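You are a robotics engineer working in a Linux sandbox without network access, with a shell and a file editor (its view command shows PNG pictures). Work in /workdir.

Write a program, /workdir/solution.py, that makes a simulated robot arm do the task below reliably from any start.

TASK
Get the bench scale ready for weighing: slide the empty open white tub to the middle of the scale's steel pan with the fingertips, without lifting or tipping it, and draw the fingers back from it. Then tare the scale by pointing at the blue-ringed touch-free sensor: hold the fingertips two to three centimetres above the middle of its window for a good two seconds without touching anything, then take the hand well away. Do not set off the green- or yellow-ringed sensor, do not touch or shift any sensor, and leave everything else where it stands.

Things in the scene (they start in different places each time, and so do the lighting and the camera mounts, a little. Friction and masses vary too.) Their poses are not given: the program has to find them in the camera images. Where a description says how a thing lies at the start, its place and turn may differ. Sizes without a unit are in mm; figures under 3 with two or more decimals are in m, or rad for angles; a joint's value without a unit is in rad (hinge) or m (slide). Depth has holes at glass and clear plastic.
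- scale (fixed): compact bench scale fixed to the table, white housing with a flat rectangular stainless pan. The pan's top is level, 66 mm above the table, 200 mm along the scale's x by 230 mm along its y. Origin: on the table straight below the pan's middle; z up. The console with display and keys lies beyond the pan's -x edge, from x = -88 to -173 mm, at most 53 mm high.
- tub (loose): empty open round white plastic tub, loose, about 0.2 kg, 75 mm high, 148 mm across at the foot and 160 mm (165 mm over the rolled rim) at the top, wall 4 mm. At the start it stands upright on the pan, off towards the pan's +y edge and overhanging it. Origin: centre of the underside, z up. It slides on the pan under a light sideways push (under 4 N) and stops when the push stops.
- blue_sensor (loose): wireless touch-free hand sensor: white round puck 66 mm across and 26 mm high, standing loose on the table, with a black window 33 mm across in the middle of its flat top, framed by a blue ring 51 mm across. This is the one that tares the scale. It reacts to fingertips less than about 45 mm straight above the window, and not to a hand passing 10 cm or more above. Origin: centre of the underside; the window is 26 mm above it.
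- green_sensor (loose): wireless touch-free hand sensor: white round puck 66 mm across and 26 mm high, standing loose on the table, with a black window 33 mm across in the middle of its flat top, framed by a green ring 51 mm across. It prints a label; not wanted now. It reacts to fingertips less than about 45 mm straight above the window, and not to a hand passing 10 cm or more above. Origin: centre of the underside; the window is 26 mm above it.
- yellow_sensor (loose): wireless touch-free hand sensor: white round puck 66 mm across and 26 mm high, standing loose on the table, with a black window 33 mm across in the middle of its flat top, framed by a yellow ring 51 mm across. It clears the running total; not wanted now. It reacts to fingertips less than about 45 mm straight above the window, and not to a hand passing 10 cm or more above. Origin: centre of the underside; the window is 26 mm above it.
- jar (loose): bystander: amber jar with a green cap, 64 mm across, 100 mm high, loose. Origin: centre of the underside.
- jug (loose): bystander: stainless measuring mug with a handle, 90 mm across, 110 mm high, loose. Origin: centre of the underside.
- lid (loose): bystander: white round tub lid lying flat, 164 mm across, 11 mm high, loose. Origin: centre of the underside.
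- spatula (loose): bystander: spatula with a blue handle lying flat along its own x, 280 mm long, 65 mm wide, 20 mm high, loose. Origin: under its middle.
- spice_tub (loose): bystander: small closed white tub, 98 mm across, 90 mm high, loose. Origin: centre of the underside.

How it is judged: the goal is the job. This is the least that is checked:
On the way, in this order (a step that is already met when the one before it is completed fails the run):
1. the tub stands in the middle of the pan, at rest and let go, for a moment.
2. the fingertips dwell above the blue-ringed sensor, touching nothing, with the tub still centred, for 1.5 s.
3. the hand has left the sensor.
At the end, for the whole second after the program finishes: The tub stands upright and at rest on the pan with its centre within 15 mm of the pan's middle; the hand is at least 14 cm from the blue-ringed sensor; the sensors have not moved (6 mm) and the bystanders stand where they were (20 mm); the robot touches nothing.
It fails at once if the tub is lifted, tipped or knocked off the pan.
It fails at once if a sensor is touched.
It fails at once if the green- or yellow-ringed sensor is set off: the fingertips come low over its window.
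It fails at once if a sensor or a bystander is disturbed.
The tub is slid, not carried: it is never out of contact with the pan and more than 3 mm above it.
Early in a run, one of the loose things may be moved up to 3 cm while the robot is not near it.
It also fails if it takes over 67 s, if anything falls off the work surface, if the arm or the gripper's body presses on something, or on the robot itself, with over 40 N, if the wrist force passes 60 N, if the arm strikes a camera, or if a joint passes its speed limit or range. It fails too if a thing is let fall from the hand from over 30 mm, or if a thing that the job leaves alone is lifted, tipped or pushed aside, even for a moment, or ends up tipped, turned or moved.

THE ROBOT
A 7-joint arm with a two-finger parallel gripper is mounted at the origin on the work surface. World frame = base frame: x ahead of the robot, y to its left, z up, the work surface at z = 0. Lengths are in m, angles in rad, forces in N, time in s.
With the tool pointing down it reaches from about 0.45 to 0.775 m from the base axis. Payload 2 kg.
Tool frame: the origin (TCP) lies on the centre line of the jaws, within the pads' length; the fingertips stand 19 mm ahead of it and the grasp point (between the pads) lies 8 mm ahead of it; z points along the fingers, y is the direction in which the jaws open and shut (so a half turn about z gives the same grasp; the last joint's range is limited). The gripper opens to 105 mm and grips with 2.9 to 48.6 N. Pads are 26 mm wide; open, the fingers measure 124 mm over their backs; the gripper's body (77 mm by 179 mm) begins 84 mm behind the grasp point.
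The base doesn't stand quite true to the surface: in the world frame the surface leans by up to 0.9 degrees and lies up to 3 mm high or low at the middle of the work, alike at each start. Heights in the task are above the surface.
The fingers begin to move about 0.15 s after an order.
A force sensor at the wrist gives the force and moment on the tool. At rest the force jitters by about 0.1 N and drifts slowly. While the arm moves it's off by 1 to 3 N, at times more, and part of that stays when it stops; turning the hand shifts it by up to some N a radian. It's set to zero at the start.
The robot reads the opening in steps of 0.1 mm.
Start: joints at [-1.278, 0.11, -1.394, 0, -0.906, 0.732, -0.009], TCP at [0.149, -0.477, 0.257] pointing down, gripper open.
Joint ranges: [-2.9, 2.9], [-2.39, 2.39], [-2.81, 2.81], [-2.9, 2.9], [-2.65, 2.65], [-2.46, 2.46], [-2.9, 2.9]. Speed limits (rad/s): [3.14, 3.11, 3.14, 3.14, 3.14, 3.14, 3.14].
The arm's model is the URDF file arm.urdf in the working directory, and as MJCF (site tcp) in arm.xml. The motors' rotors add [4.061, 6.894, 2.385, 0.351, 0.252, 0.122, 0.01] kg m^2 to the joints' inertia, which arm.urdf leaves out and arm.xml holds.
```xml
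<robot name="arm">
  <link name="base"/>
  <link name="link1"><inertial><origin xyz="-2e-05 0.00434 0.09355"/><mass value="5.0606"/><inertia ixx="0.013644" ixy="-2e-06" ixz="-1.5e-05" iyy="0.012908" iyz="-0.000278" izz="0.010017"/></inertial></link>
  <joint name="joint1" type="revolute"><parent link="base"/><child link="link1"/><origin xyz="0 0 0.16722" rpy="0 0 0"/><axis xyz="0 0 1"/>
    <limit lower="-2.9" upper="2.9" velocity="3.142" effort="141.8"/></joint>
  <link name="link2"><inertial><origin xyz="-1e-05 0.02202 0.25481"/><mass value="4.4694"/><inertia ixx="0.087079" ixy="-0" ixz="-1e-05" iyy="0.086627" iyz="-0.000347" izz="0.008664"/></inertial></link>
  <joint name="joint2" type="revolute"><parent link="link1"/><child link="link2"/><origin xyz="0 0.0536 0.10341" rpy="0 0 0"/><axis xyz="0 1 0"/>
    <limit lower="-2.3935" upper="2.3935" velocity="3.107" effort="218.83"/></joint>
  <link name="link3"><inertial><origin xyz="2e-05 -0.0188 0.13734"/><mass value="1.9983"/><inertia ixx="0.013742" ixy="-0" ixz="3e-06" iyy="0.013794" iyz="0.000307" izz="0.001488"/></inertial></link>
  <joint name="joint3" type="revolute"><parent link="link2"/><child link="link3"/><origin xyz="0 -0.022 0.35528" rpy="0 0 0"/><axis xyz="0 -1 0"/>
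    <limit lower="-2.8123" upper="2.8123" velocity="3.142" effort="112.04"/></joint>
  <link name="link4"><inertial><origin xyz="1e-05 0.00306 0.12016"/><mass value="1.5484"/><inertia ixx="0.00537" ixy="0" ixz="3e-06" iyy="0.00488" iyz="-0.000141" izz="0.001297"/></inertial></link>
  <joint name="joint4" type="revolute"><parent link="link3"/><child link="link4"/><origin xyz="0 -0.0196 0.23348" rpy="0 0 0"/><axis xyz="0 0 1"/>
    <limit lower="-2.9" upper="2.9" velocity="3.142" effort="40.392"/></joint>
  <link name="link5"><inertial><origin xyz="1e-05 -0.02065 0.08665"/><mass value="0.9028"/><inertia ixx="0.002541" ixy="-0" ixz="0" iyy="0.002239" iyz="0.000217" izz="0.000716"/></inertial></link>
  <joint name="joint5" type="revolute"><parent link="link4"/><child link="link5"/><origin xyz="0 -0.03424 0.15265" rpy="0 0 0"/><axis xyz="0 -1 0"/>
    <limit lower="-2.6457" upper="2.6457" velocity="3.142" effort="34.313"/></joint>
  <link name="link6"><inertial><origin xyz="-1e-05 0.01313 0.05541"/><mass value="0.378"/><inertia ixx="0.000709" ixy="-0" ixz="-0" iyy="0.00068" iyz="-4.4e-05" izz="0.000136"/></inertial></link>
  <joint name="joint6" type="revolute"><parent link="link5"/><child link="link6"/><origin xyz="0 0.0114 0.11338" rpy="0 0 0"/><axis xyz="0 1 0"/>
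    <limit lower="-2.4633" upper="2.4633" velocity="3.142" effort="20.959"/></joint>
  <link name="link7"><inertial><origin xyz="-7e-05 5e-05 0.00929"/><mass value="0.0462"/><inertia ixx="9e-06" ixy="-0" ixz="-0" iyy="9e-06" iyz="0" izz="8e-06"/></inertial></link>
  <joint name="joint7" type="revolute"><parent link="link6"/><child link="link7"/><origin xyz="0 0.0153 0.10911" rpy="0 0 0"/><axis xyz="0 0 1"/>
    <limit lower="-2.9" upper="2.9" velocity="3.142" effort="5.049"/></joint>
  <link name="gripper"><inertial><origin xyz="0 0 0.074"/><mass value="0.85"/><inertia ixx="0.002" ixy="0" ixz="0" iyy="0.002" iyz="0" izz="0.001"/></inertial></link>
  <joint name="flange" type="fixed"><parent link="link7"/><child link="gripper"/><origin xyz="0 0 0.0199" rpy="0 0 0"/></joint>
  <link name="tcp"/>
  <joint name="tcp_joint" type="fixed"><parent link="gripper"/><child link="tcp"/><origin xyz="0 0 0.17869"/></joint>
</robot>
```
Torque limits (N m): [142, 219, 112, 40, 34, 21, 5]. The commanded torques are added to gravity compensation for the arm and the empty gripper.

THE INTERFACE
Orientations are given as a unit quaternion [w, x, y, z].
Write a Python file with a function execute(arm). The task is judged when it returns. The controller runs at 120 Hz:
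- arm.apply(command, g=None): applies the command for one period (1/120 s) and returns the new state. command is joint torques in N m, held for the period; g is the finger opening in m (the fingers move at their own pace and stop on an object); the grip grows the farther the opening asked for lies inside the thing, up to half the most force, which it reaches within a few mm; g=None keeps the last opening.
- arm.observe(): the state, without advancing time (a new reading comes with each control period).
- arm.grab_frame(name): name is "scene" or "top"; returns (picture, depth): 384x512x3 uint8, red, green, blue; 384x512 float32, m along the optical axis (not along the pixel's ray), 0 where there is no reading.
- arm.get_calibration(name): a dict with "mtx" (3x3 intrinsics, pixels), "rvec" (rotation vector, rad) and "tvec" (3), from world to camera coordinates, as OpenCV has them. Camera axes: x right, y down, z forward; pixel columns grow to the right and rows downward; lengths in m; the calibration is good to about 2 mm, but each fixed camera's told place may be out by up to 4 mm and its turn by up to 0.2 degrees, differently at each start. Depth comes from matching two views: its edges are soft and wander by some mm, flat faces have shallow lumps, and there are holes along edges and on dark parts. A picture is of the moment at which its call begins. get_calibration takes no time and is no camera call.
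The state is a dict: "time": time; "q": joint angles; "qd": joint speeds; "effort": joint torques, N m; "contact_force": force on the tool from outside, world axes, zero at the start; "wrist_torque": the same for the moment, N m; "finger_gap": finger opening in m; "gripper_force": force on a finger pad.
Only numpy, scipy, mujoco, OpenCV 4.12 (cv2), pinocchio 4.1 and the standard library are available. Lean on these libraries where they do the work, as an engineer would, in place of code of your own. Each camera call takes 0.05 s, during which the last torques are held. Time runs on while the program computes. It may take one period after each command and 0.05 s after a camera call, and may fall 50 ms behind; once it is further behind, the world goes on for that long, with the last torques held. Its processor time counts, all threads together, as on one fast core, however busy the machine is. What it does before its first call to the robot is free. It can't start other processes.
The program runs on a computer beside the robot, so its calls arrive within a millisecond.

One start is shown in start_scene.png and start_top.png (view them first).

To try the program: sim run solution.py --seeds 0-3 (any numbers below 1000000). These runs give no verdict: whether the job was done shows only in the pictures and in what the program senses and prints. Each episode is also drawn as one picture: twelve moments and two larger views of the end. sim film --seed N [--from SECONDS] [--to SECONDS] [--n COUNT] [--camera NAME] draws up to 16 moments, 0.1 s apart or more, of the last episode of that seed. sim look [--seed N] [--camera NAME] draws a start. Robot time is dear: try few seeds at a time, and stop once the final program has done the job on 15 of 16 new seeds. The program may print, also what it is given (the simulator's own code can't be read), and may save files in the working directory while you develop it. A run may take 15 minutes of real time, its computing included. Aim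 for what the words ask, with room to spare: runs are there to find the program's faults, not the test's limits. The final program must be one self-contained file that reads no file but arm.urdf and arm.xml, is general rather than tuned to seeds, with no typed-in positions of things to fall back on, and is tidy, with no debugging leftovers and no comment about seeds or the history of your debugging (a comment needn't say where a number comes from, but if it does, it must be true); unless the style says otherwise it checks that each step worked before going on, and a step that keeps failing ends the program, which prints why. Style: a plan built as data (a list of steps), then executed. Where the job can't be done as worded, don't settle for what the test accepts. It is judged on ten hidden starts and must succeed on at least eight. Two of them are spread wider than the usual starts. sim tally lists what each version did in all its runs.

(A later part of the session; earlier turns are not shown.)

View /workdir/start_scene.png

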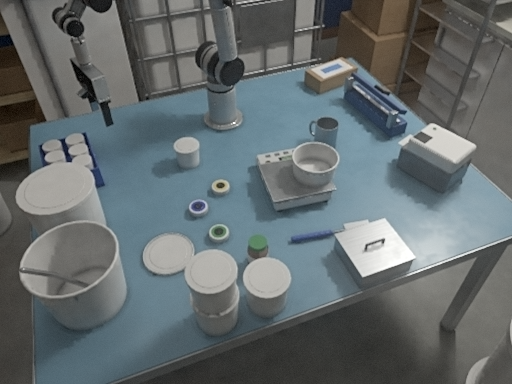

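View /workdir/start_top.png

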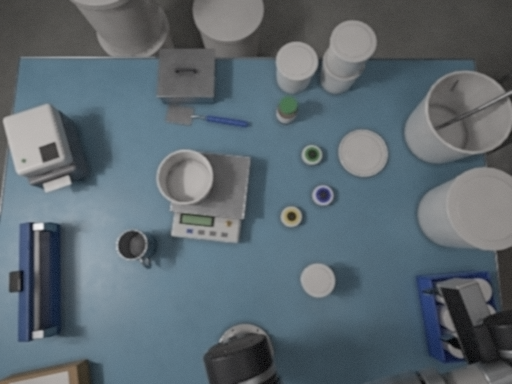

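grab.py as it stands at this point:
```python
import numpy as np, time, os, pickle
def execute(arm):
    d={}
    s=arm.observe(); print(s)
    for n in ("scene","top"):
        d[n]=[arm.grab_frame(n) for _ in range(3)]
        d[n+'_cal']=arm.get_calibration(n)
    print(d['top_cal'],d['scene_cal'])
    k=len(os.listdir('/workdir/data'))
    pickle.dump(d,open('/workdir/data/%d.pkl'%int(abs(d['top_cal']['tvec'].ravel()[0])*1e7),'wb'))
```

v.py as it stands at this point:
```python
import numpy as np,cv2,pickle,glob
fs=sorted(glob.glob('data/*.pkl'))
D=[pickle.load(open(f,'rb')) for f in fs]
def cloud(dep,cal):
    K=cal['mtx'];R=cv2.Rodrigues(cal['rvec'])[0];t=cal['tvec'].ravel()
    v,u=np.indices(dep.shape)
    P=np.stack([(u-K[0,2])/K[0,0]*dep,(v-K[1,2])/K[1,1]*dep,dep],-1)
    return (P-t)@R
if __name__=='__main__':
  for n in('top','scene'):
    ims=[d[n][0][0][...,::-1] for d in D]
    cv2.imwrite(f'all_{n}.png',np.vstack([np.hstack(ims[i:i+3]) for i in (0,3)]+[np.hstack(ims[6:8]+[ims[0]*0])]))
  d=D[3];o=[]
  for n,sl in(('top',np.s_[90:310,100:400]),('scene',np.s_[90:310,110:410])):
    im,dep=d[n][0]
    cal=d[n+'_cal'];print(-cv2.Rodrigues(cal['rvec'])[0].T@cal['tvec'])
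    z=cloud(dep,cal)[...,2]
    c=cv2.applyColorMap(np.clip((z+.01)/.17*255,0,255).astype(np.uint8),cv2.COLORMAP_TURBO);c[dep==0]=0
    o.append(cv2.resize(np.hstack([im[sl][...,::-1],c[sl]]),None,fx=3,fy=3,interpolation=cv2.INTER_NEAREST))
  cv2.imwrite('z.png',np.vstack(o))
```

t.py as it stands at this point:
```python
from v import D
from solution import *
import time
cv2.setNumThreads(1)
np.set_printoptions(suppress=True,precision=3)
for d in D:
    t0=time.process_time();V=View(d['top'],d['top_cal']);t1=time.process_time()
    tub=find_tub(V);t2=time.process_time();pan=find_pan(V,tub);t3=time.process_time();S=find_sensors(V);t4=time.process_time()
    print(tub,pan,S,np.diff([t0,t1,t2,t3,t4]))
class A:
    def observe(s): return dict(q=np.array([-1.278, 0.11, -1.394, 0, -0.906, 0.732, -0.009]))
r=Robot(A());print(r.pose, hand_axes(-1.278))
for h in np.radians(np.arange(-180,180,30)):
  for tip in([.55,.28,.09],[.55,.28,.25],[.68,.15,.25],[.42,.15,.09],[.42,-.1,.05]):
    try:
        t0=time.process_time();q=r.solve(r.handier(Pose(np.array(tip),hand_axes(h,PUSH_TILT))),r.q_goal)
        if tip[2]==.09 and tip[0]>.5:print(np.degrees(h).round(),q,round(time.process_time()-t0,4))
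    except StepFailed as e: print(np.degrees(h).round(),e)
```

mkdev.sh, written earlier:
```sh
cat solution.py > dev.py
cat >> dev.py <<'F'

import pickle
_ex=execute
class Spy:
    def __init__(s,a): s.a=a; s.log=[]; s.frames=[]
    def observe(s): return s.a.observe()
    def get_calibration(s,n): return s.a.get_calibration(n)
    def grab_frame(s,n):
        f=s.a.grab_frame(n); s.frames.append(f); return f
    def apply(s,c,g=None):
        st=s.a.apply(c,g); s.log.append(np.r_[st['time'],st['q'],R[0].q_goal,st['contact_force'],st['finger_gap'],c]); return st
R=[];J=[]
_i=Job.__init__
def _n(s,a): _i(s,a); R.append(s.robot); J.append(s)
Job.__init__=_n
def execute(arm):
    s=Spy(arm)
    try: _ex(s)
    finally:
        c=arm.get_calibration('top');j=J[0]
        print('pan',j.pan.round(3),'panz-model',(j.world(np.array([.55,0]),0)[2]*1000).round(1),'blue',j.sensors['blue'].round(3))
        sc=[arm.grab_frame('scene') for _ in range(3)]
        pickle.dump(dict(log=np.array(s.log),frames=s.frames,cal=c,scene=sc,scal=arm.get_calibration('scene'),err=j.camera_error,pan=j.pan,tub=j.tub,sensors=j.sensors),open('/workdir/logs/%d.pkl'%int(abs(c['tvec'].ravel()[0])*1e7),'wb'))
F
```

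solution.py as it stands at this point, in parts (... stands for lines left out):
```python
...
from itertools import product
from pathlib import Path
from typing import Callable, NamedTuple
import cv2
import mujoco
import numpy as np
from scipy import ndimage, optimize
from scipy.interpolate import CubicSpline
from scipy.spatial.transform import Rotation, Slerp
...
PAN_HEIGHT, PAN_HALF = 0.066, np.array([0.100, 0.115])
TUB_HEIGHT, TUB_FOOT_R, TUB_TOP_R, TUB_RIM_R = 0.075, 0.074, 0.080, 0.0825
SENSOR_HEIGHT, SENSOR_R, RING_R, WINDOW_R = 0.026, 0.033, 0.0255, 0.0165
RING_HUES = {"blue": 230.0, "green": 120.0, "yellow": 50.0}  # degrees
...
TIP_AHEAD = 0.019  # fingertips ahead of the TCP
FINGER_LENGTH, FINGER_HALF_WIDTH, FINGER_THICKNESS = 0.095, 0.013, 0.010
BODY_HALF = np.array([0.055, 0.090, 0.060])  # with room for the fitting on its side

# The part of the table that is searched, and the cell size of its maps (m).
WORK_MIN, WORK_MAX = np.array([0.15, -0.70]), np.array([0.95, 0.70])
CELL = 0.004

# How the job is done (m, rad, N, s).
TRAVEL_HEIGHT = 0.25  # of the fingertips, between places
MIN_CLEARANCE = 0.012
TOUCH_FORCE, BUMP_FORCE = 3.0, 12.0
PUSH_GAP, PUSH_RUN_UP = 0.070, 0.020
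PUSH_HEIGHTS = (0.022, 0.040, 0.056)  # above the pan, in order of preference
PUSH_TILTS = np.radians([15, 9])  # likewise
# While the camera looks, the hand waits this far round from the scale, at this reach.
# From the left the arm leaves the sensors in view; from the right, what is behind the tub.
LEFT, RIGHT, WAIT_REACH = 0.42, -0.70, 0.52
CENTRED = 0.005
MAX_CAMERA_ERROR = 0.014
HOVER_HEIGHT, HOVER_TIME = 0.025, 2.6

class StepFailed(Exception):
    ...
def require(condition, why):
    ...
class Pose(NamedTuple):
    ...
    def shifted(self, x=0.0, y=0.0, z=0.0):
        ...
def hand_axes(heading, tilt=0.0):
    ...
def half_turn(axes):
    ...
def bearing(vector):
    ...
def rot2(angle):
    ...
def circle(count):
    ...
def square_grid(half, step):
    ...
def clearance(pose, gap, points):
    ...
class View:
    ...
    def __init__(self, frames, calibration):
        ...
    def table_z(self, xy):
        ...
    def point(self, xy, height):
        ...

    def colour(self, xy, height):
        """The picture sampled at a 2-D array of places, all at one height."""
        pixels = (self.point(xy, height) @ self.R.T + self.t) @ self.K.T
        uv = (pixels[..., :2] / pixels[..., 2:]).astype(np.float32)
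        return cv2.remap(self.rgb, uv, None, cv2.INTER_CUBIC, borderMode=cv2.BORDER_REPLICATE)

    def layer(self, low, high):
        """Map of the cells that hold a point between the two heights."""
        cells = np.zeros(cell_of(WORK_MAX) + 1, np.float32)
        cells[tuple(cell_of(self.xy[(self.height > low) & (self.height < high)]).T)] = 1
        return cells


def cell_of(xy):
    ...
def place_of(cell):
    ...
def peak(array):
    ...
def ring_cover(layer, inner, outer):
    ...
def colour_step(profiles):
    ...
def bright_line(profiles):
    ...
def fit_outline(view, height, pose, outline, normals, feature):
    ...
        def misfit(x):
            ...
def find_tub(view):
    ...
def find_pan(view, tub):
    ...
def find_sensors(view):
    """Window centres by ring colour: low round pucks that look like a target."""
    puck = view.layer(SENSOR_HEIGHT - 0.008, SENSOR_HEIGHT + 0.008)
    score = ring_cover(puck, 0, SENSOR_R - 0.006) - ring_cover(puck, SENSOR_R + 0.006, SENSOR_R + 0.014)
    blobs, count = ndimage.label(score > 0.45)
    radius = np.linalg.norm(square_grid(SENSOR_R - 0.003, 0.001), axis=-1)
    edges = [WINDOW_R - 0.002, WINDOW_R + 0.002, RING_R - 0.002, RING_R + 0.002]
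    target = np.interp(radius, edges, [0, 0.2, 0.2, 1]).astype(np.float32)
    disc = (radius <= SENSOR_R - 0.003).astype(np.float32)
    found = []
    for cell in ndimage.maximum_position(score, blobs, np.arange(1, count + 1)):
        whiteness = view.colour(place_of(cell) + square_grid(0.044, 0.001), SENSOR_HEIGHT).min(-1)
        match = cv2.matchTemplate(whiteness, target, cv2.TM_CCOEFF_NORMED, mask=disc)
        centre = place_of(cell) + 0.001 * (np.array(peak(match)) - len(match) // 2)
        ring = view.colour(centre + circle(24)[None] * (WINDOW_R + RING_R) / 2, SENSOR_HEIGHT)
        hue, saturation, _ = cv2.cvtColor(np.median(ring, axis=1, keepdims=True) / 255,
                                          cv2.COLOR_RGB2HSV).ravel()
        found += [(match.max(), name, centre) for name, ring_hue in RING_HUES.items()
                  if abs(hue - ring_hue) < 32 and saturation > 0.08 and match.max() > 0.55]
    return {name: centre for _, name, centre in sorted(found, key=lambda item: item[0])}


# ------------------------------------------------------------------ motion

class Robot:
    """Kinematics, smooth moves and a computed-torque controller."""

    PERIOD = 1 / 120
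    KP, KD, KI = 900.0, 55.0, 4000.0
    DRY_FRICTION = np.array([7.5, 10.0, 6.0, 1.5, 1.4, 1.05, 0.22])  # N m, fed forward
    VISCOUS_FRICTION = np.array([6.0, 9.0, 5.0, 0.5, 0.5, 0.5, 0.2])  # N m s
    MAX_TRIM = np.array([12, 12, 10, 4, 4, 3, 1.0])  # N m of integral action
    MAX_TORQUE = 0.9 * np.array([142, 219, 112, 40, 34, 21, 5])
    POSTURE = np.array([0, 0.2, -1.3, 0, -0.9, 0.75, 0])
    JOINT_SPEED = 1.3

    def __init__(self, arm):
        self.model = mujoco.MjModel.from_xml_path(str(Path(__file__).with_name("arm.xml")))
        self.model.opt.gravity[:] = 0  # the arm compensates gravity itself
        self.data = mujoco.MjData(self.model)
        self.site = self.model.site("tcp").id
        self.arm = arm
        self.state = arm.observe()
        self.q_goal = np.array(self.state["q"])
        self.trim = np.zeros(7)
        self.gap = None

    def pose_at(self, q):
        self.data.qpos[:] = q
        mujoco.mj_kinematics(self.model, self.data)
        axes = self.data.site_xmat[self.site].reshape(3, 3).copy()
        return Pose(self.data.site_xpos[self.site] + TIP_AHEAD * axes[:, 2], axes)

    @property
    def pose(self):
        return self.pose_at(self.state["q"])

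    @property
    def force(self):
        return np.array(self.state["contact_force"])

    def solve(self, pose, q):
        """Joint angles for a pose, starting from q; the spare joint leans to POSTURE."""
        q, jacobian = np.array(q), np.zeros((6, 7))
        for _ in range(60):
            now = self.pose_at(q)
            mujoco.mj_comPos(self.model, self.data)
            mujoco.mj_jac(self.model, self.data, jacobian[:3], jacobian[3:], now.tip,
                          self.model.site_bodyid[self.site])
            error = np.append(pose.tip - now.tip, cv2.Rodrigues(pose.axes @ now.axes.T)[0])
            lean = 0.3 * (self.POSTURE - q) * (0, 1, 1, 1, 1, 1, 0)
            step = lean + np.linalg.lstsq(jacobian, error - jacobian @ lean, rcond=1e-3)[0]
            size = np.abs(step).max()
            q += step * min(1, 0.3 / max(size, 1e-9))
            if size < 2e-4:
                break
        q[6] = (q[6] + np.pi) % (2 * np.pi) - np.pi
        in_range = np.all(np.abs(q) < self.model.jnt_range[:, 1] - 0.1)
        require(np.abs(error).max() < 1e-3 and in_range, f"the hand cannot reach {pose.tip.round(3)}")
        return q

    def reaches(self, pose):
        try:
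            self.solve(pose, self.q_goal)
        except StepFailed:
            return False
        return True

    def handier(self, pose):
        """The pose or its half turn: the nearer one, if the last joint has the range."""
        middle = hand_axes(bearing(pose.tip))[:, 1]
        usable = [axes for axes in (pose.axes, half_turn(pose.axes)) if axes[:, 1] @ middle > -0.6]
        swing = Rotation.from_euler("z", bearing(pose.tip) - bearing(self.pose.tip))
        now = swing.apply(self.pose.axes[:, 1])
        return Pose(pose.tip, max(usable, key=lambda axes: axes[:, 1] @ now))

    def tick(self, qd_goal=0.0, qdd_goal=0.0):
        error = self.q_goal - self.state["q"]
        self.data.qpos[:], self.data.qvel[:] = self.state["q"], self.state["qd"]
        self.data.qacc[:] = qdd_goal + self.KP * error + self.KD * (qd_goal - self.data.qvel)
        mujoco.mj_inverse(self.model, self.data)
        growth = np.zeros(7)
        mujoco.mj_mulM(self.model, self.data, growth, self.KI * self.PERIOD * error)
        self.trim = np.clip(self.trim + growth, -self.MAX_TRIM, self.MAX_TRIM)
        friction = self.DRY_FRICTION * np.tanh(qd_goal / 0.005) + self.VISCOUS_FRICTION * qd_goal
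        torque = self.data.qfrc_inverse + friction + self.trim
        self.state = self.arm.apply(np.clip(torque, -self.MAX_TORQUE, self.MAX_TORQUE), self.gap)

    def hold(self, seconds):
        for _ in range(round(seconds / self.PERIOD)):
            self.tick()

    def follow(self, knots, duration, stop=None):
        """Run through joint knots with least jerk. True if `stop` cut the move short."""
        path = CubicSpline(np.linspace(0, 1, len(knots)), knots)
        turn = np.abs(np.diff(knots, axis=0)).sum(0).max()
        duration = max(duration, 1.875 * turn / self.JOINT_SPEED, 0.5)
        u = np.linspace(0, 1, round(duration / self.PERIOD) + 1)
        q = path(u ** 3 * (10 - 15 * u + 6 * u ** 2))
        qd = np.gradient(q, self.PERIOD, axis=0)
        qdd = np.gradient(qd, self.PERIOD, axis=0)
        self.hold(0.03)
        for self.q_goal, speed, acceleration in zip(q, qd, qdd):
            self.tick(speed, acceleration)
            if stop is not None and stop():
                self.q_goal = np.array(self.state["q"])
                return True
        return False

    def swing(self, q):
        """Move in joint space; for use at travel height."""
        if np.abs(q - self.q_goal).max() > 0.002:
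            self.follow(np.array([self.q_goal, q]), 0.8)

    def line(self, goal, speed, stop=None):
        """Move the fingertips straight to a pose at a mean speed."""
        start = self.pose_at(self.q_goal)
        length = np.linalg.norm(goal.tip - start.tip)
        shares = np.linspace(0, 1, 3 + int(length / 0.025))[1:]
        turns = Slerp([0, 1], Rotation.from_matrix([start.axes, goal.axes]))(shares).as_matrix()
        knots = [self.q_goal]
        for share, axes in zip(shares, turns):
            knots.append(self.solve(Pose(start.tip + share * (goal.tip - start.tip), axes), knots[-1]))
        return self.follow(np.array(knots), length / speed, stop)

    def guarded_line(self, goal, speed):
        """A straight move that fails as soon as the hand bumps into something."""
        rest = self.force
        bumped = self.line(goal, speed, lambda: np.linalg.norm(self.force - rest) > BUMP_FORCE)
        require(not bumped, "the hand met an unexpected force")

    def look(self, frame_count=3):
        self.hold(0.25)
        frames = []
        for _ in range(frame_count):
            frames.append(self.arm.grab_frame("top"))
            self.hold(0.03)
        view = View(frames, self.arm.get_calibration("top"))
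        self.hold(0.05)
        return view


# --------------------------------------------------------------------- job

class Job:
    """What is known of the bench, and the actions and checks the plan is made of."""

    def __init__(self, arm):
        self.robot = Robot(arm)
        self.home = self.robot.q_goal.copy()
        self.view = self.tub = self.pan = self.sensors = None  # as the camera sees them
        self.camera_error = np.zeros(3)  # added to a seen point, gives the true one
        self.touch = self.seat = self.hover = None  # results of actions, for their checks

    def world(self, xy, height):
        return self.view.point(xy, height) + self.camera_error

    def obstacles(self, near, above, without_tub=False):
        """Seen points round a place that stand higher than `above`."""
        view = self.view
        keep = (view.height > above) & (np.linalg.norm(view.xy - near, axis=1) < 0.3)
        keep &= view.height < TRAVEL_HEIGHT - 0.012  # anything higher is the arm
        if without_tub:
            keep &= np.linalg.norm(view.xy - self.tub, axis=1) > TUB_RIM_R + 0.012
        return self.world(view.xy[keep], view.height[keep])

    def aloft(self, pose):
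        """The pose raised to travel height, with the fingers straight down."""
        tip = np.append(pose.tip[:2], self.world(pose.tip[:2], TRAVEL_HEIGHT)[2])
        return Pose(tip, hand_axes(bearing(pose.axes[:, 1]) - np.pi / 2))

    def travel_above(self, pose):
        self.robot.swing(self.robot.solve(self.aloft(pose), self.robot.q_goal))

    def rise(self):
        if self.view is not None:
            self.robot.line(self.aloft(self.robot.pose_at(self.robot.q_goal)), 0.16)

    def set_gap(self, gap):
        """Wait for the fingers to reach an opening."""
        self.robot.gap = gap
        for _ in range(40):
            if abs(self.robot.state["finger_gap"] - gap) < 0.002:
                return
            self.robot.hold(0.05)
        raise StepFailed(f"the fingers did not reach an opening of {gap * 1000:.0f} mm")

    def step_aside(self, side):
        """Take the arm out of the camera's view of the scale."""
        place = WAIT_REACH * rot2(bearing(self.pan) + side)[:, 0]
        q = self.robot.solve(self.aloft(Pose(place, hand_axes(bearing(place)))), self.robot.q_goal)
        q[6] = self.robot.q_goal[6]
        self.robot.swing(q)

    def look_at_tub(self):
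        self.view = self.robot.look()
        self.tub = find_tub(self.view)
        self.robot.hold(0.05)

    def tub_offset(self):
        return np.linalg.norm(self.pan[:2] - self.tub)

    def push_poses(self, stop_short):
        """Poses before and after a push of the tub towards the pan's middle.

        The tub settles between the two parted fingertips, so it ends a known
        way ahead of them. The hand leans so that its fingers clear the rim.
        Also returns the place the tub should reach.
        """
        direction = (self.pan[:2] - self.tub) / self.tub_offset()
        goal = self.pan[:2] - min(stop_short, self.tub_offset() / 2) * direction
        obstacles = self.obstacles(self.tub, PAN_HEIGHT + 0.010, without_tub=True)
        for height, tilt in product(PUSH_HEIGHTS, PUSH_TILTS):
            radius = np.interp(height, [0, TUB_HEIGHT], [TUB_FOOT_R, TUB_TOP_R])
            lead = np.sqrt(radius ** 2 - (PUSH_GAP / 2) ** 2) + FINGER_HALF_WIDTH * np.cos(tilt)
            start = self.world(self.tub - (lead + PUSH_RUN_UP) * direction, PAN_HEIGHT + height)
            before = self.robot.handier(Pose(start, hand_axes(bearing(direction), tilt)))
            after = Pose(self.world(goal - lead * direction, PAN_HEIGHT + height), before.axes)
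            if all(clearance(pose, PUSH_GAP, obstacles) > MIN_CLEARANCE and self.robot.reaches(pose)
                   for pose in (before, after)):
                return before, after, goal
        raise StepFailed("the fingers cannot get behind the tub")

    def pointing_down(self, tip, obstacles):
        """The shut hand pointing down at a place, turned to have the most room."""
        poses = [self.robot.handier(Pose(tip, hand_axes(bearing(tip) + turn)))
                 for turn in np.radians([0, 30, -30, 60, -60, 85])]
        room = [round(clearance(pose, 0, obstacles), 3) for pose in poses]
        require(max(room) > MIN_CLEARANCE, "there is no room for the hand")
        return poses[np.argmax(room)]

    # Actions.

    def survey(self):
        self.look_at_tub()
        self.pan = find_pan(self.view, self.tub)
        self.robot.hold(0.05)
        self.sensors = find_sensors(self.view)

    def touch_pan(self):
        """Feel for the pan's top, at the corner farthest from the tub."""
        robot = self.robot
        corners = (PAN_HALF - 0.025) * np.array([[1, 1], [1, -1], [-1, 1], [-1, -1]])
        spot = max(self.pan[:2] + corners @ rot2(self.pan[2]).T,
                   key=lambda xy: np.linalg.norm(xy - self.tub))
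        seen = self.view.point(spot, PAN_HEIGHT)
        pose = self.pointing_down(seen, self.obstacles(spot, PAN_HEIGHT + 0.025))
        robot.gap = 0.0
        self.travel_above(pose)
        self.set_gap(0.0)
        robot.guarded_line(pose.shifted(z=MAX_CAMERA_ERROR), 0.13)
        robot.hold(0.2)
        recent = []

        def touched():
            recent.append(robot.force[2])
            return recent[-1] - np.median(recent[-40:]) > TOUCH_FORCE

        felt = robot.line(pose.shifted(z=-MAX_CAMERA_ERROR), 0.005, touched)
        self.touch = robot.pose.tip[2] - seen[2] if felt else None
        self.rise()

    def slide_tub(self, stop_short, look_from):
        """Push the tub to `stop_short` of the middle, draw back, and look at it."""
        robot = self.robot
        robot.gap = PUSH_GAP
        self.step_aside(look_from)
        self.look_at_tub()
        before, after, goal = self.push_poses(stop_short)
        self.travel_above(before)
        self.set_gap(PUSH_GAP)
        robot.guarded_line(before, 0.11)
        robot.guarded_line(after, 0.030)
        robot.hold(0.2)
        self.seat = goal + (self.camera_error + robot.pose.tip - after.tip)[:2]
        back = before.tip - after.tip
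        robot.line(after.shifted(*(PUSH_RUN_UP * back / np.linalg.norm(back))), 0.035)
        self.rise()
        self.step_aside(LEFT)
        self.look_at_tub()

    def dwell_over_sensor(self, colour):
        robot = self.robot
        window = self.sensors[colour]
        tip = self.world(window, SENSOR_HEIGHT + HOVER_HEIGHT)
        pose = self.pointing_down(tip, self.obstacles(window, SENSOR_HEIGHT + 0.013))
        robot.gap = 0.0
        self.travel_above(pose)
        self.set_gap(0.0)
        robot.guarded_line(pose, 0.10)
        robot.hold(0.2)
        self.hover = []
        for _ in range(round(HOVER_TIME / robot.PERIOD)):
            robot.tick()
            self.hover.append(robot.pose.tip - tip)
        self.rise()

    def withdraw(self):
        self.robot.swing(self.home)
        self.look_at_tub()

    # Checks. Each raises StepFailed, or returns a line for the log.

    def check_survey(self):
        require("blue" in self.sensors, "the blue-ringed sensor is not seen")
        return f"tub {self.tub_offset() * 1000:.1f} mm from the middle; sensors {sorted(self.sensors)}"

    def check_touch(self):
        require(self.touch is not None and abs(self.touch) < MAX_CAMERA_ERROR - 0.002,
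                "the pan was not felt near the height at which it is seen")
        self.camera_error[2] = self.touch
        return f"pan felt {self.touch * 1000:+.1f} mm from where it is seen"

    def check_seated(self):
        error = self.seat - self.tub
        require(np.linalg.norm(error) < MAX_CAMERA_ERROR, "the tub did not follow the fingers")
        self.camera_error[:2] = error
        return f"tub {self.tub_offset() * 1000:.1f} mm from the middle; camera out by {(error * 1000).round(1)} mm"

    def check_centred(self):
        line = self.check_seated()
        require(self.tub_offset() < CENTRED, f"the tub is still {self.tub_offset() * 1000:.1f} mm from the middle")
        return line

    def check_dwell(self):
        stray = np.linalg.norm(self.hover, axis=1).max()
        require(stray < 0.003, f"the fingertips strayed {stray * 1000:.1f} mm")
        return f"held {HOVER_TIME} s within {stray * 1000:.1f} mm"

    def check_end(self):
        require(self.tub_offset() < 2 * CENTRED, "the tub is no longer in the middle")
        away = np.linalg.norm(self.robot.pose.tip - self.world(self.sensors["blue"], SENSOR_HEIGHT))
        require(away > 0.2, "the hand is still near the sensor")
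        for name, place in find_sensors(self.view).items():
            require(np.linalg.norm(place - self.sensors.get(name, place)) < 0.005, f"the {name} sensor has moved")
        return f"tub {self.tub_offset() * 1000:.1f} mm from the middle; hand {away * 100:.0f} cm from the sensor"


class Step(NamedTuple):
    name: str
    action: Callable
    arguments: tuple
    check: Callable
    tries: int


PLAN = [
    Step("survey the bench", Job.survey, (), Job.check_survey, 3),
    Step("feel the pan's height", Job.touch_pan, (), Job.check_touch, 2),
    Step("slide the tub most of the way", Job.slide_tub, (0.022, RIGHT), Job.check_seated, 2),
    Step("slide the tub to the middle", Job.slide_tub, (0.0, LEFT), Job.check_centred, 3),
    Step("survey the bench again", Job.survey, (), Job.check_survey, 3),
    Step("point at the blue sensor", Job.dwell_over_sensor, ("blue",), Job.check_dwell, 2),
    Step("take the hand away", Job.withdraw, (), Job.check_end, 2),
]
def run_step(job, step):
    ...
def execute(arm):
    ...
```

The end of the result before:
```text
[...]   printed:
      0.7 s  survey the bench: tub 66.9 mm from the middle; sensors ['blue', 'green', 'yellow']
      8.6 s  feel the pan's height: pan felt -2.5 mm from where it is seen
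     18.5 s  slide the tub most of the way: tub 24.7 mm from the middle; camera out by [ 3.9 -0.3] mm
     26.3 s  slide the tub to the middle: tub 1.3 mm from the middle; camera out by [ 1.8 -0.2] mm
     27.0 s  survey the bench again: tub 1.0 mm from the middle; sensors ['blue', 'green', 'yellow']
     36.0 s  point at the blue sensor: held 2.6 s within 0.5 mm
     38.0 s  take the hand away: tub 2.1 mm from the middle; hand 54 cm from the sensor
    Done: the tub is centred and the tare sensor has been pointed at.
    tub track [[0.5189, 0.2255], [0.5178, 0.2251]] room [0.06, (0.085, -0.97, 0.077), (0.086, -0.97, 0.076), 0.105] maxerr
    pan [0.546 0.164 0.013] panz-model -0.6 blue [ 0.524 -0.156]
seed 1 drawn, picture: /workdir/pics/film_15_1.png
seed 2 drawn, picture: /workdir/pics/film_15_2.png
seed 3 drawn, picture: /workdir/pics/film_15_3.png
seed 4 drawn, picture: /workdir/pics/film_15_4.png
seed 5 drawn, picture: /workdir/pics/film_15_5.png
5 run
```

```bash
cd /workdir; cat > t5.py <<'E'
from solution import *
import pickle,glob,sys,os
rows=[]
for f in sys.argv[1:]:
  d=pickle.load(open(f'logs/{f}.pkl','rb'));F=d['frames'];r=[]
  for i in (1,3):
    V=View(F[3*i:3*i+3],d['cal']);r.append(cv2.resize(V.rgb[90:330,20:260,::-1].astype(np.uint8),(480,480)))
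    im=np.zeros((480,480,3),np.uint8);k=(V.height>.076)&(V.height<.238)
    c=cv2.applyColorMap((V.height[k]/.25*255).astype(np.uint8),cv2.COLORMAP_TURBO)[:,0]
    for p,cc in zip(V.xy[k],c): cv2.circle(im,(int((.52-p[1])*1000),int((.72-p[0])*1000)),1,cc.tolist(),-1)
    r.append(im)
  rows.append(np.hstack(r))
cv2.imwrite('z.png',np.vstack(rows))
E
python3 t5.py 578381 160189 339182
```

View /workdir/z.png

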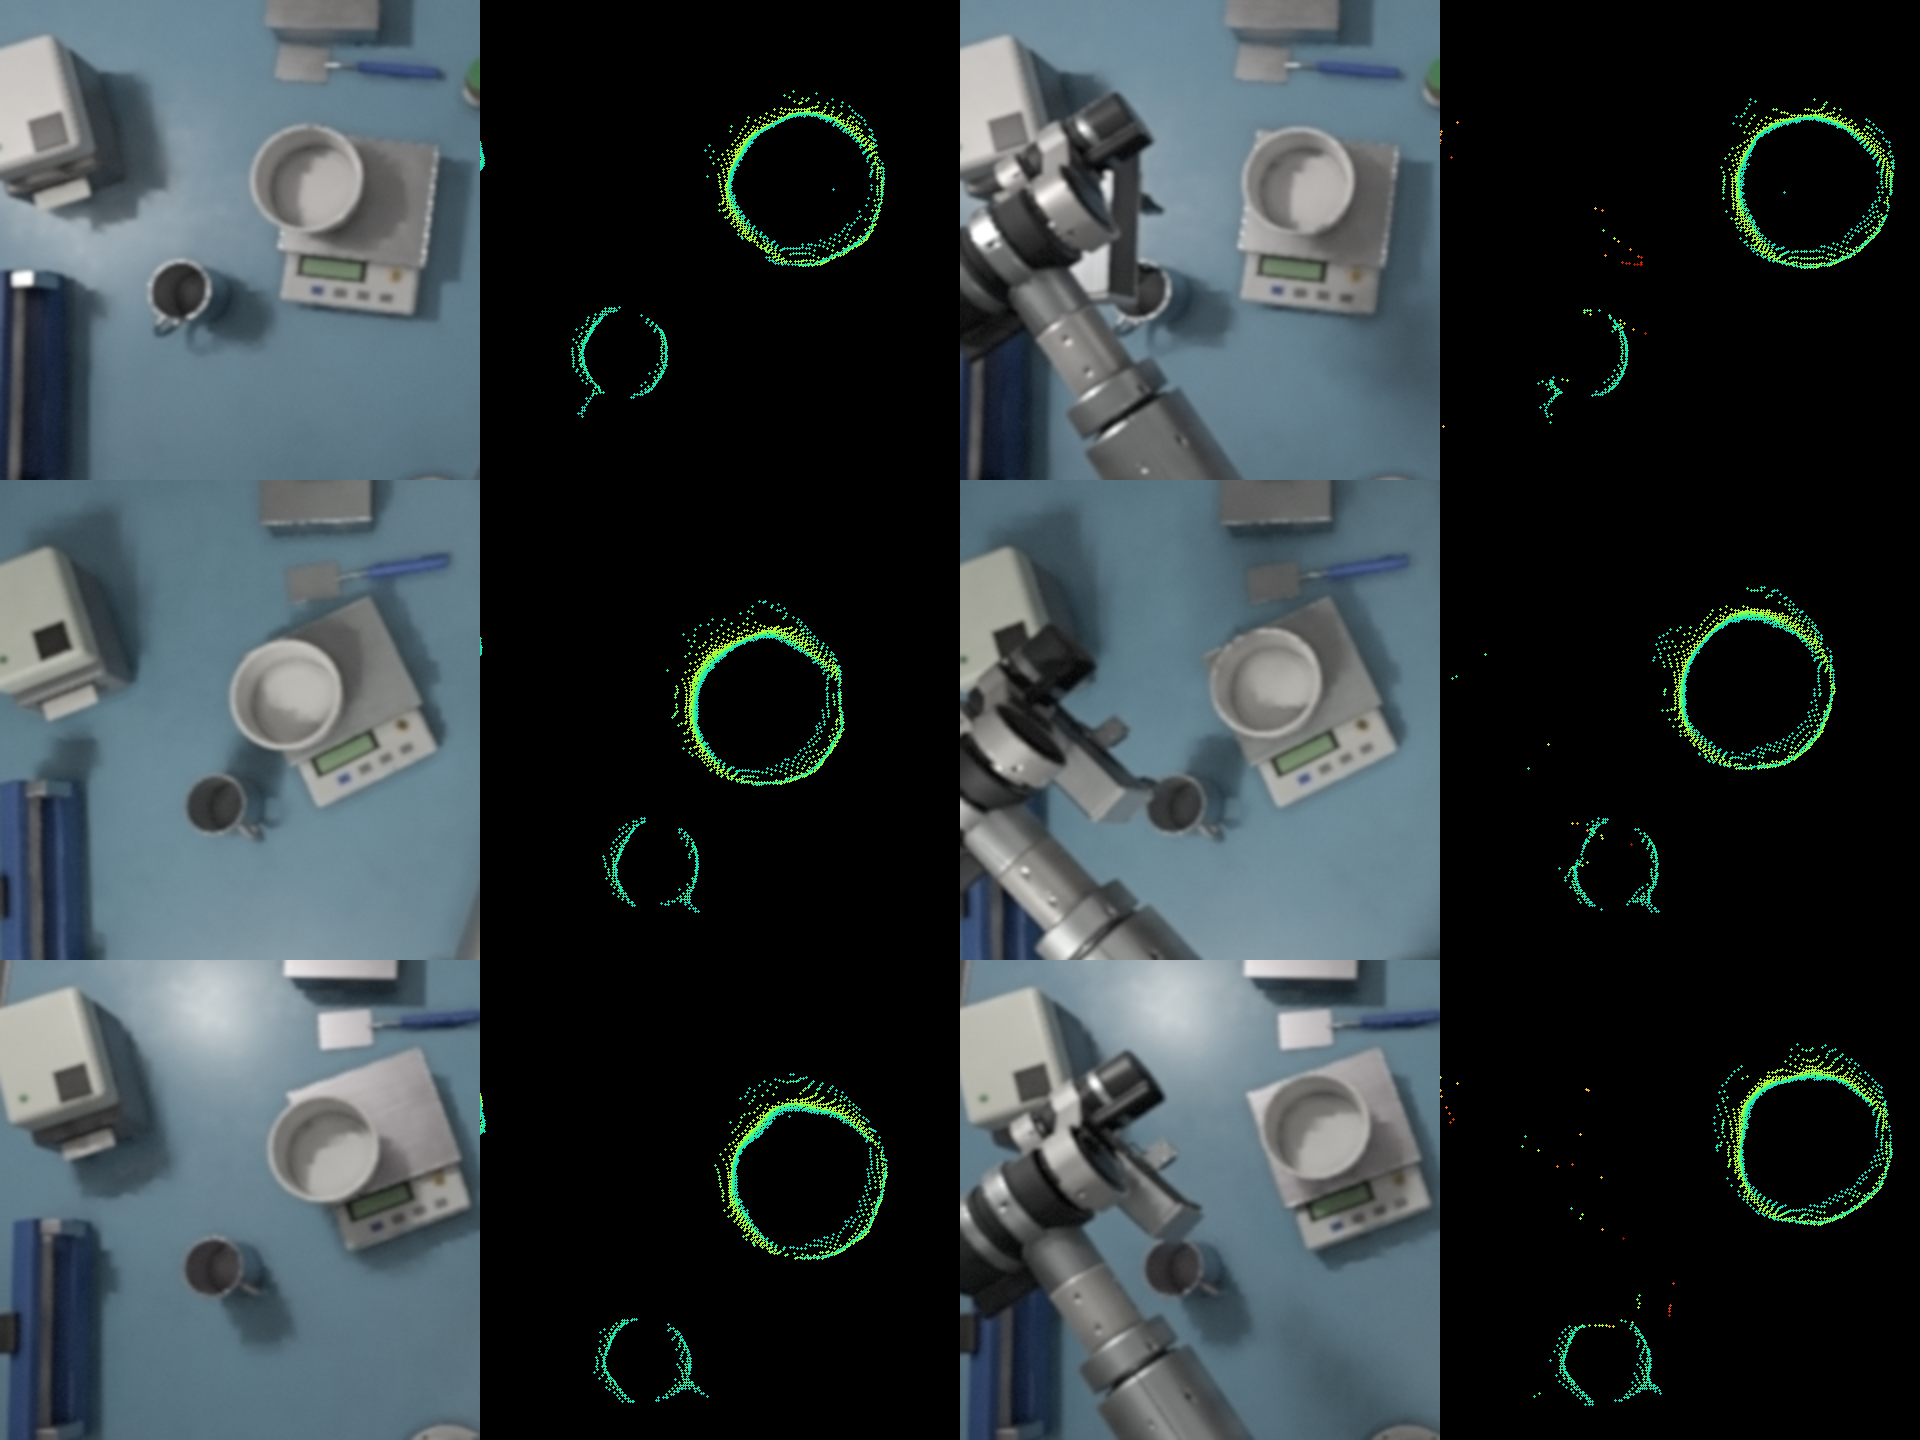

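```bash
cd /workdir; python3 - <<'E'
s=open('solution.py').read()
def rep(a,b,n=1):
    global s
    assert s.count(a)==n,a
    s=s.replace(a,b)
rep("""PUSH_GAP, PUSH_RUN_UP = 0.070, 0.020
PUSH_HEIGHTS = (0.022, 0.040, 0.056)  # above the pan, in order of preference
PUSH_TILTS = np.radians([15, 9])  # likewise
""","""PUSH_GAP = 0.070
# Ways to push, best first; the later ones are for when room or reach is short.
PUSH_HEIGHTS = (0.022, 0.042, 0.064)  # above the pan
PUSH_RUN_UPS = (0.028, 0.020)
PUSH_TILTS = np.radians([15, 9])
""")
a=s.index("    def obstacles(");b=s.index("    def aloft")
s=s[:a]+'''    def standing(self, near, above):
        """Seen places and heights of what stands near a place, higher than `above`."""
        view = self.view
        keep = (view.height > above) & (np.linalg.norm(view.xy - near, axis=1) < 0.3)
        keep &= view.height < TRAVEL_HEIGHT - 0.012  # anything higher is the arm
        return view.xy[keep], view.height[keep]

'''+s[b:]
rep("""        self.camera_error = np.zeros(3)""","""        self.round_tub = None  # places and heights of what the pushing hand must miss
        self.camera_error = np.zeros(3)""")
rep("obstacles = self.obstacles(self.tub, PAN_HEIGHT + 0.010, without_tub=True)","obstacles = self.world(*self.round_tub)")
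rep("for height, tilt in product(PUSH_HEIGHTS, PUSH_TILTS)","for height, run_up, tilt in product(PUSH_HEIGHTS, PUSH_RUN_UPS, PUSH_TILTS)")
rep("(lead + PUSH_RUN_UP)","(lead + run_up)")
rep('''    def pointing_down(self, tip, obstacles):
        """The shut hand pointing down at a place, turned to have the most room."""
''','''    def pointing_down(self, tip):
        """The shut hand pointing down at a free place, turned so that its body has room."""
        obstacles = self.world(*self.standing(tip[:2], tip[2] + FINGER_LENGTH / 2))
''')
rep("room = [round(clearance(pose, 0, obstacles), 3) for pose in poses]","room = [min(clearance(pose, 0, obstacles), AMPLE_CLEARANCE) for pose in poses]")
rep("MIN_CLEARANCE = 0.012","MIN_CLEARANCE, AMPLE_CLEARANCE = 0.012, 0.045")
rep("self.pointing_down(seen, self.obstacles(spot, PAN_HEIGHT + 0.025))","self.pointing_down(seen)")
rep("""        window = self.sensors[colour]
        tip = self.world(window, SENSOR_HEIGHT + HOVER_HEIGHT)
        pose = self.pointing_down(tip, self.obstacles(window, SENSOR_HEIGHT + 0.013))
""","""        tip = self.world(self.sensors[colour], SENSOR_HEIGHT + HOVER_HEIGHT)
        pose = self.pointing_down(tip)
""")
a=s.index("    def slide_tub(");b=s.index("    def dwell_over")
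s=s[:a]+'''    def look_behind_tub(self):
        """Find the tub afresh, as things may have been moved, and what stands round it."""
        self.step_aside(RIGHT)
        self.look_at_tub()
        xy, height = self.standing(self.tub, PAN_HEIGHT + 0.010)
        # Depth smears the rim along the lines of sight, so the tub is masked along them too.
        at_rim = self.view.along_sight(xy, height, PAN_HEIGHT + TUB_HEIGHT)
        apart = np.linalg.norm(np.array([xy, at_rim]) - self.tub, axis=-1).min(0) > TUB_RIM_R + 0.015
        self.round_tub = xy[apart], height[apart]

    def slide_tub(self, stop_short):
        """Push the tub to `stop_short` of the middle, draw back, and look at it."""
        robot = self.robot
        before, after, goal = self.push_poses(stop_short)
        back = (before.tip - after.tip) / np.linalg.norm(before.tip - after.tip)
        robot.gap = PUSH_GAP
        self.travel_above(before)
        self.set_gap(PUSH_GAP)
        robot.guarded_line(before, 0.11)
        try:
            robot.guarded_line(after, 0.032)
            robot.hold(0.2)
            self.seat = goal + (self.camera_error + robot.pose.tip - after.tip)[:2]
        finally:
            robot.line(robot.pose_at(robot.q_goal).shifted(*(min(PUSH_RUN_UPS) * back)), 0.035)
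            self.rise()
            self.step_aside(LEFT)
            self.look_at_tub()

'''+s[b:]
rep('''    def layer(self''','''    def along_sight(self, xy, height, new_height):
        """Where the lines of sight to these points pass through another height."""
        eye = -self.t @ self.R
        above = eye[2] - self.table_z(xy)
        return eye[:2] + (xy - eye[:2]) * ((above - new_height) / (above - height))[:, None]

    def layer(self''')
rep('''    def check_seated(self):''','''    def check_room(self):
        before, _, _ = self.push_poses(0.0)
        height = before.tip[2] - self.world(before.tip[:2], PAN_HEIGHT)[2]
        return f"there is room to push {height * 1000:.0f} mm above the pan"

    def check_seated(self):''')
rep("(0.022, RIGHT)","(0.022,)");rep("(0.0, LEFT), Job","(0.0,), Job")
rep('''    Step("slide the tub most''','''    Step("look behind the tub", Job.look_behind_tub, (), Job.check_room, 3),
    Step("slide the tub most''')
open('solution.py','w').write(s)
s=open('mkdev.sh').read()
rep("def pd(s,t,o):\n    p=_pd(s,t,o);","def pd(s,t):\n    p=_pd(s,t);o=s.world(*s.standing(t[:2],t[2]-.012 if t[2]<.058 else .09));")
rep("s.obstacles(s.tub,.076,True)","s.world(*s.round_tub)")
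open('mkdev.sh','w').write(s)
E
sed -i '/print/d' grab.py; sed -i 's/    d={}/    d={};arm.observe()/' grab.py; sim run grab.py --seeds 100-139 | tail -1
cat > t.py <<'E'
from v import D,fs
import solution
from solution import *
cv2.setNumThreads(1)
np.set_printoptions(suppress=True,precision=3,linewidth=200)
fo=solution.fit_outline;sup=[]
def f(*a):
    r=fo(*a);sup.append(round(float(r[1]),2));return r
solution.fit_outline=f
class A:
    def observe(s): return dict(q=np.array([-1.278, 0.11, -1.394, 0, -0.906, 0.732, -0.009]))
o=[]
for d,n in zip(D,fs):
    sup.clear();j=Job(A());V=j.view=View(d['top'],d['top_cal']);j.step_aside=lambda s:0;j.robot.look=lambda:V;j.robot.hold=lambda t:0
    try:
        j.survey();j.look_behind_tub();b,a,g=j.push_poses(.022)
        tip=j.world(j.sensors['blue'],.051);p=j.pointing_down(tip)
        W=View(d['scene'],d['scene_cal'])
        try: t2=find_tub(W);p2=find_pan(W,t2);x=((t2-p2[:2])-(j.tub-j.pan[:2]))*1000
        except StepFailed: x=None
        print(n[5:11],j.pan,(j.tub-j.pan[:2])@rot2(j.pan[2]),sup[:2],len(j.sensors),j.sensors['blue'],'push',b.tip[2].round(3),b.axes[2,2].round(2),round(clearance(b,PUSH_GAP,j.world(*j.round_tub)),3),j.robot.reaches(j.aloft(b)),j.robot.reaches(j.aloft(p)),'vs scene',x)
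        o.append(np.vstack([V.colour(j.sensors[k]+square_grid(.05,.001),.026) if k in j.sensors else np.zeros((101,101,3)) for k in RING_HUES]))
    except Exception as e: print(n,repr(e))
o+=[o[0]*0]*(48-len(o))
cv2.imwrite('z.png',np.vstack([np.hstack(o[i:i+16]) for i in(0,16,32)])[...,::-1].clip(0,255).astype(np.uint8))
E
python3 t.py
```

View /workdir/z.png

```text
40 run
134903 [0.51  0.162 0.378] [0.018 0.07 ] [0.64, 0.96] 3 [ 0.412 -0.359] push 0.089 -0.97 0.096 True True vs scene None
160189 [0.526 0.183 0.42 ] [-0.011  0.063] [0.97, 0.76] 3 [ 0.539 -0.245] push 0.086 -0.97 0.022 True True vs scene None
171504 [0.549 0.125 0.224] [-0.001  0.063] [0.92, 0.97] 3 [ 0.461 -0.262] push 0.083 -0.97 0.129 True True vs scene None
173491 [ 0.556  0.163 -0.061] [0.015 0.051] [0.9, 0.95] 3 [ 0.542 -0.106] push 0.087 -0.97 0.214 True True vs scene None
181523 [0.507 0.113 0.218] [-0.003  0.079] [0.86, 0.89] 3 [ 0.539 -0.272] push 0.088 -0.97 0.092 True True vs scene None
195830 [ 0.546  0.14  -0.042] [-0.025  0.073] [0.75, 0.74] 3 [ 0.529 -0.146] push 0.091 -0.97 0.109 True True vs scene None
206581 [0.555 0.164 0.296] [0.009 0.077] [0.99, 0.77] 3 [ 0.476 -0.19 ] push 0.085 -0.97 0.089 True True vs scene None
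211125 [ 0.545  0.113 -0.025] [0.022 0.066] [0.71, 0.89] 3 [ 0.414 -0.108] push 0.082 -0.97 0.173 True True vs scene None
215940 [0.56  0.1   0.128] [0.027 0.056] [0.99, 0.86] 3 [ 0.534 -0.262] push 0.082 -0.97 0.326 True True vs scene None
222266 [0.546 0.14  0.154] [-0.014  0.078] [1.0, 0.77] 3 [ 0.399 -0.341] push 0.081 -0.97 0.079 True True vs scene None
243126 [0.551 0.115 0.062] [0.   0.06] [0.84, 0.77] 3 [ 0.463 -0.332] push 0.089 -0.97 0.138 True True vs scene None
275352 [0.508 0.172 0.418] [-0.     0.069] [0.92, 0.83] 3 [ 0.582 -0.328] push 0.083 -0.97 0.078 True True vs scene None
280984 [0.544 0.186 0.155] [-0.006  0.056] [0.92, 0.89] 3 [ 0.526 -0.143] push 0.084 -0.97 0.092 True True vs scene None
296709 [0.555 0.132 0.203] [-0.013  0.075] [0.97, 0.81] 3 [ 0.492 -0.278] push 0.086 -0.97 0.089 True True vs scene None
299988 [0.542 0.151 0.34 ] [-0.03   0.051] [0.79, 1.0] 3 [ 0.486 -0.078] push 0.086 -0.97 0.045 True True vs scene None
329173 [ 0.534  0.148 -0.066] [-0.026  0.078] [0.84, 0.71] 3 [ 0.41  -0.378] push 0.084 -0.97 0.094 True True vs scene None
331318 [0.531 0.118 0.446] [-0.016  0.057] [0.99, 0.6] 3 [ 0.408 -0.436] push 0.084 -0.97 0.064 True True vs scene None
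339182 [0.548 0.132 0.381] [-0.022  0.075] [0.78, 0.99] 3 [ 0.517 -0.418] push 0.088 -0.97 0.073 True True vs scene None
339371 [0.534 0.12  0.204] [0.007 0.074] [0.97, 0.86] 3 [ 0.541 -0.095] push 0.079 -0.97 0.116 True True vs scene None
359514 [0.518 0.125 0.372] [0.021 0.054] [0.99, 0.84] 3 [ 0.522 -0.364] push 0.085 -0.97 0.099 True True vs scene None
36958. [ 0.553  0.176 -0.027] [0.001 0.051] [0.92, 0.84] 3 [ 0.463 -0.465] push 0.089 -0.97 0.119 True True vs scene None
372646 [0.508 0.109 0.074] [0.019 0.064] [0.81, 0.96] 3 [ 0.499 -0.236] push 0.092 -0.97 0.162 True True vs scene None
379621 [0.5   0.174 0.443] [-0.021  0.053] [0.96, 0.95] 3 [ 0.618 -0.235] push 0.082 -0.97 0.072 True True vs scene None
401455 [0.546 0.164 0.017] [-0.027  0.061] [0.86, 0.81] 3 [ 0.524 -0.156] push 0.088 -0.97 0.079 True True vs scene None
417248 [0.512 0.149 0.033] [0.01  0.065] [0.95, 0.82] 3 [ 0.492 -0.351] push 0.088 -0.97 0.125 True True vs scene None
426605 [0.508 0.11  0.238] [0.014 0.052] [0.9, 0.77] 3 [ 0.529 -0.278] push 0.088 -0.97 0.085 True True vs scene None
447802 [ 0.541  0.108 -0.027] [-0.017  0.074] [0.78, 0.88] 3 [ 0.527 -0.385] push 0.086 -0.97 0.112 True True vs scene None
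452890 [0.551 0.1   0.246] [0.004 0.067] [1.0, 1.0] 3 [ 0.519 -0.163] push 0.083 -0.97 inf True True vs scene None
453570 [ 0.508  0.171 -0.142] [-0.026  0.066] [0.97, 0.93] 3 [ 0.483 -0.282] push 0.083 -0.97 0.106 True True vs scene None
463845 [0.552 0.15  0.06 ] [-0.015  0.052] [0.97, 0.93] 3 [ 0.693 -0.192] push 0.081 -0.97 0.104 True True vs scene None
465205 [0.538 0.138 0.096] [-0.027  0.067] [0.78, 0.89] 3 [ 0.564 -0.344] push 0.088 -0.97 0.094 True True vs scene None
472519 [0.541 0.106 0.273] [0.007 0.07 ] [0.84, 0.74] 3 [ 0.473 -0.206] push 0.086 -0.97 0.116 True True vs scene None
474553 [ 0.542  0.123 -0.138] [0.019 0.079] [1.0, 0.86] 3 [ 0.424 -0.276] push 0.082 -0.97 0.192 True True vs scene None
479642 [0.535 0.161 0.419] [0.023 0.069] [0.9, 1.0] 3 [ 0.46 -0.23] push 0.083 -0.97 0.095 True True vs scene None
493925 [0.555 0.136 0.319] [-0.012  0.074] [0.84, 0.84] 3 [ 0.471 -0.381] push 0.088 -0.97 0.108 True True vs scene None
502451 [ 0.55   0.147 -0.089] [0.027 0.069] [0.96, 0.88] 3 [ 0.358 -0.264] push 0.083 -0.97 0.207 True True vs scene None
527602 [0.503 0.12  0.386] [-0.011  0.066] [0.97, 0.74] 3 [ 0.659 -0.17 ] push 0.086 -0.97 0.072 True True vs scene None
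528205 [0.529 0.11  0.1  ] [0.013 0.064] [0.77, 0.84] 3 [ 0.422 -0.45 ] push 0.087 -0.97 0.155 True True vs scene None
533268 [ 0.545  0.157 -0.069] [-0.007  0.073] [0.92, 0.81] 3 [ 0.469 -0.224] push 0.084 -0.97 0.12 True True vs scene None
572748 [0.539 0.134 0.293] [-0.     0.052] [0.93, 0.93] 3 [ 0.492 -0.139] push 0.084 -0.97 0.105 True True vs scene None
577735 [ 0.529  0.145 -0.095] [0.028 0.053] [0.96, 0.89] 3 [ 0.519 -0.365] push 0.083 -0.97 0.217 True True vs scene None
578381 [ 0.521  0.124 -0.106] [0.003 0.073] [0.78, 0.73] 3 [ 0.552 -0.281] push 0.089 -0.97 0.1 True True vs scene None
578487 [0.529 0.127 0.081] [0.029 0.069] [0.97, 0.93] 3 [ 0.526 -0.097] push 0.088 -0.97 0.168 True True vs scene None
61764. [0.518 0.121 0.392] [0.016 0.072] [0.85, 0.79] 3 [ 0.569 -0.344] push 0.09 -0.97 0.1 True True vs scene None
707345 [0.53  0.163 0.053] [0.005 0.054] [1.0, 0.86] 3 [ 0.59  -0.314] push 0.086 -0.97 0.13 True True vs scene None
803223 [ 0.554  0.14  -0.101] [0.006 0.061] [0.97, 0.9] 3 [ 0.622 -0.101] push 0.083 -0.97 0.166 True True vs scene None
838410 [ 0.535  0.171 -0.004] [-0.011  0.075] [0.79, 1.0] 3 [ 0.496 -0.154] push 0.085 -0.97 0.088 True True vs scene None
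899560 [0.561 0.141 0.18 ] [0.006 0.058] [0.77, 0.7] 3 [ 0.435 -0.42 ] push 0.089 -0.97 0.13 True True vs scene None
```

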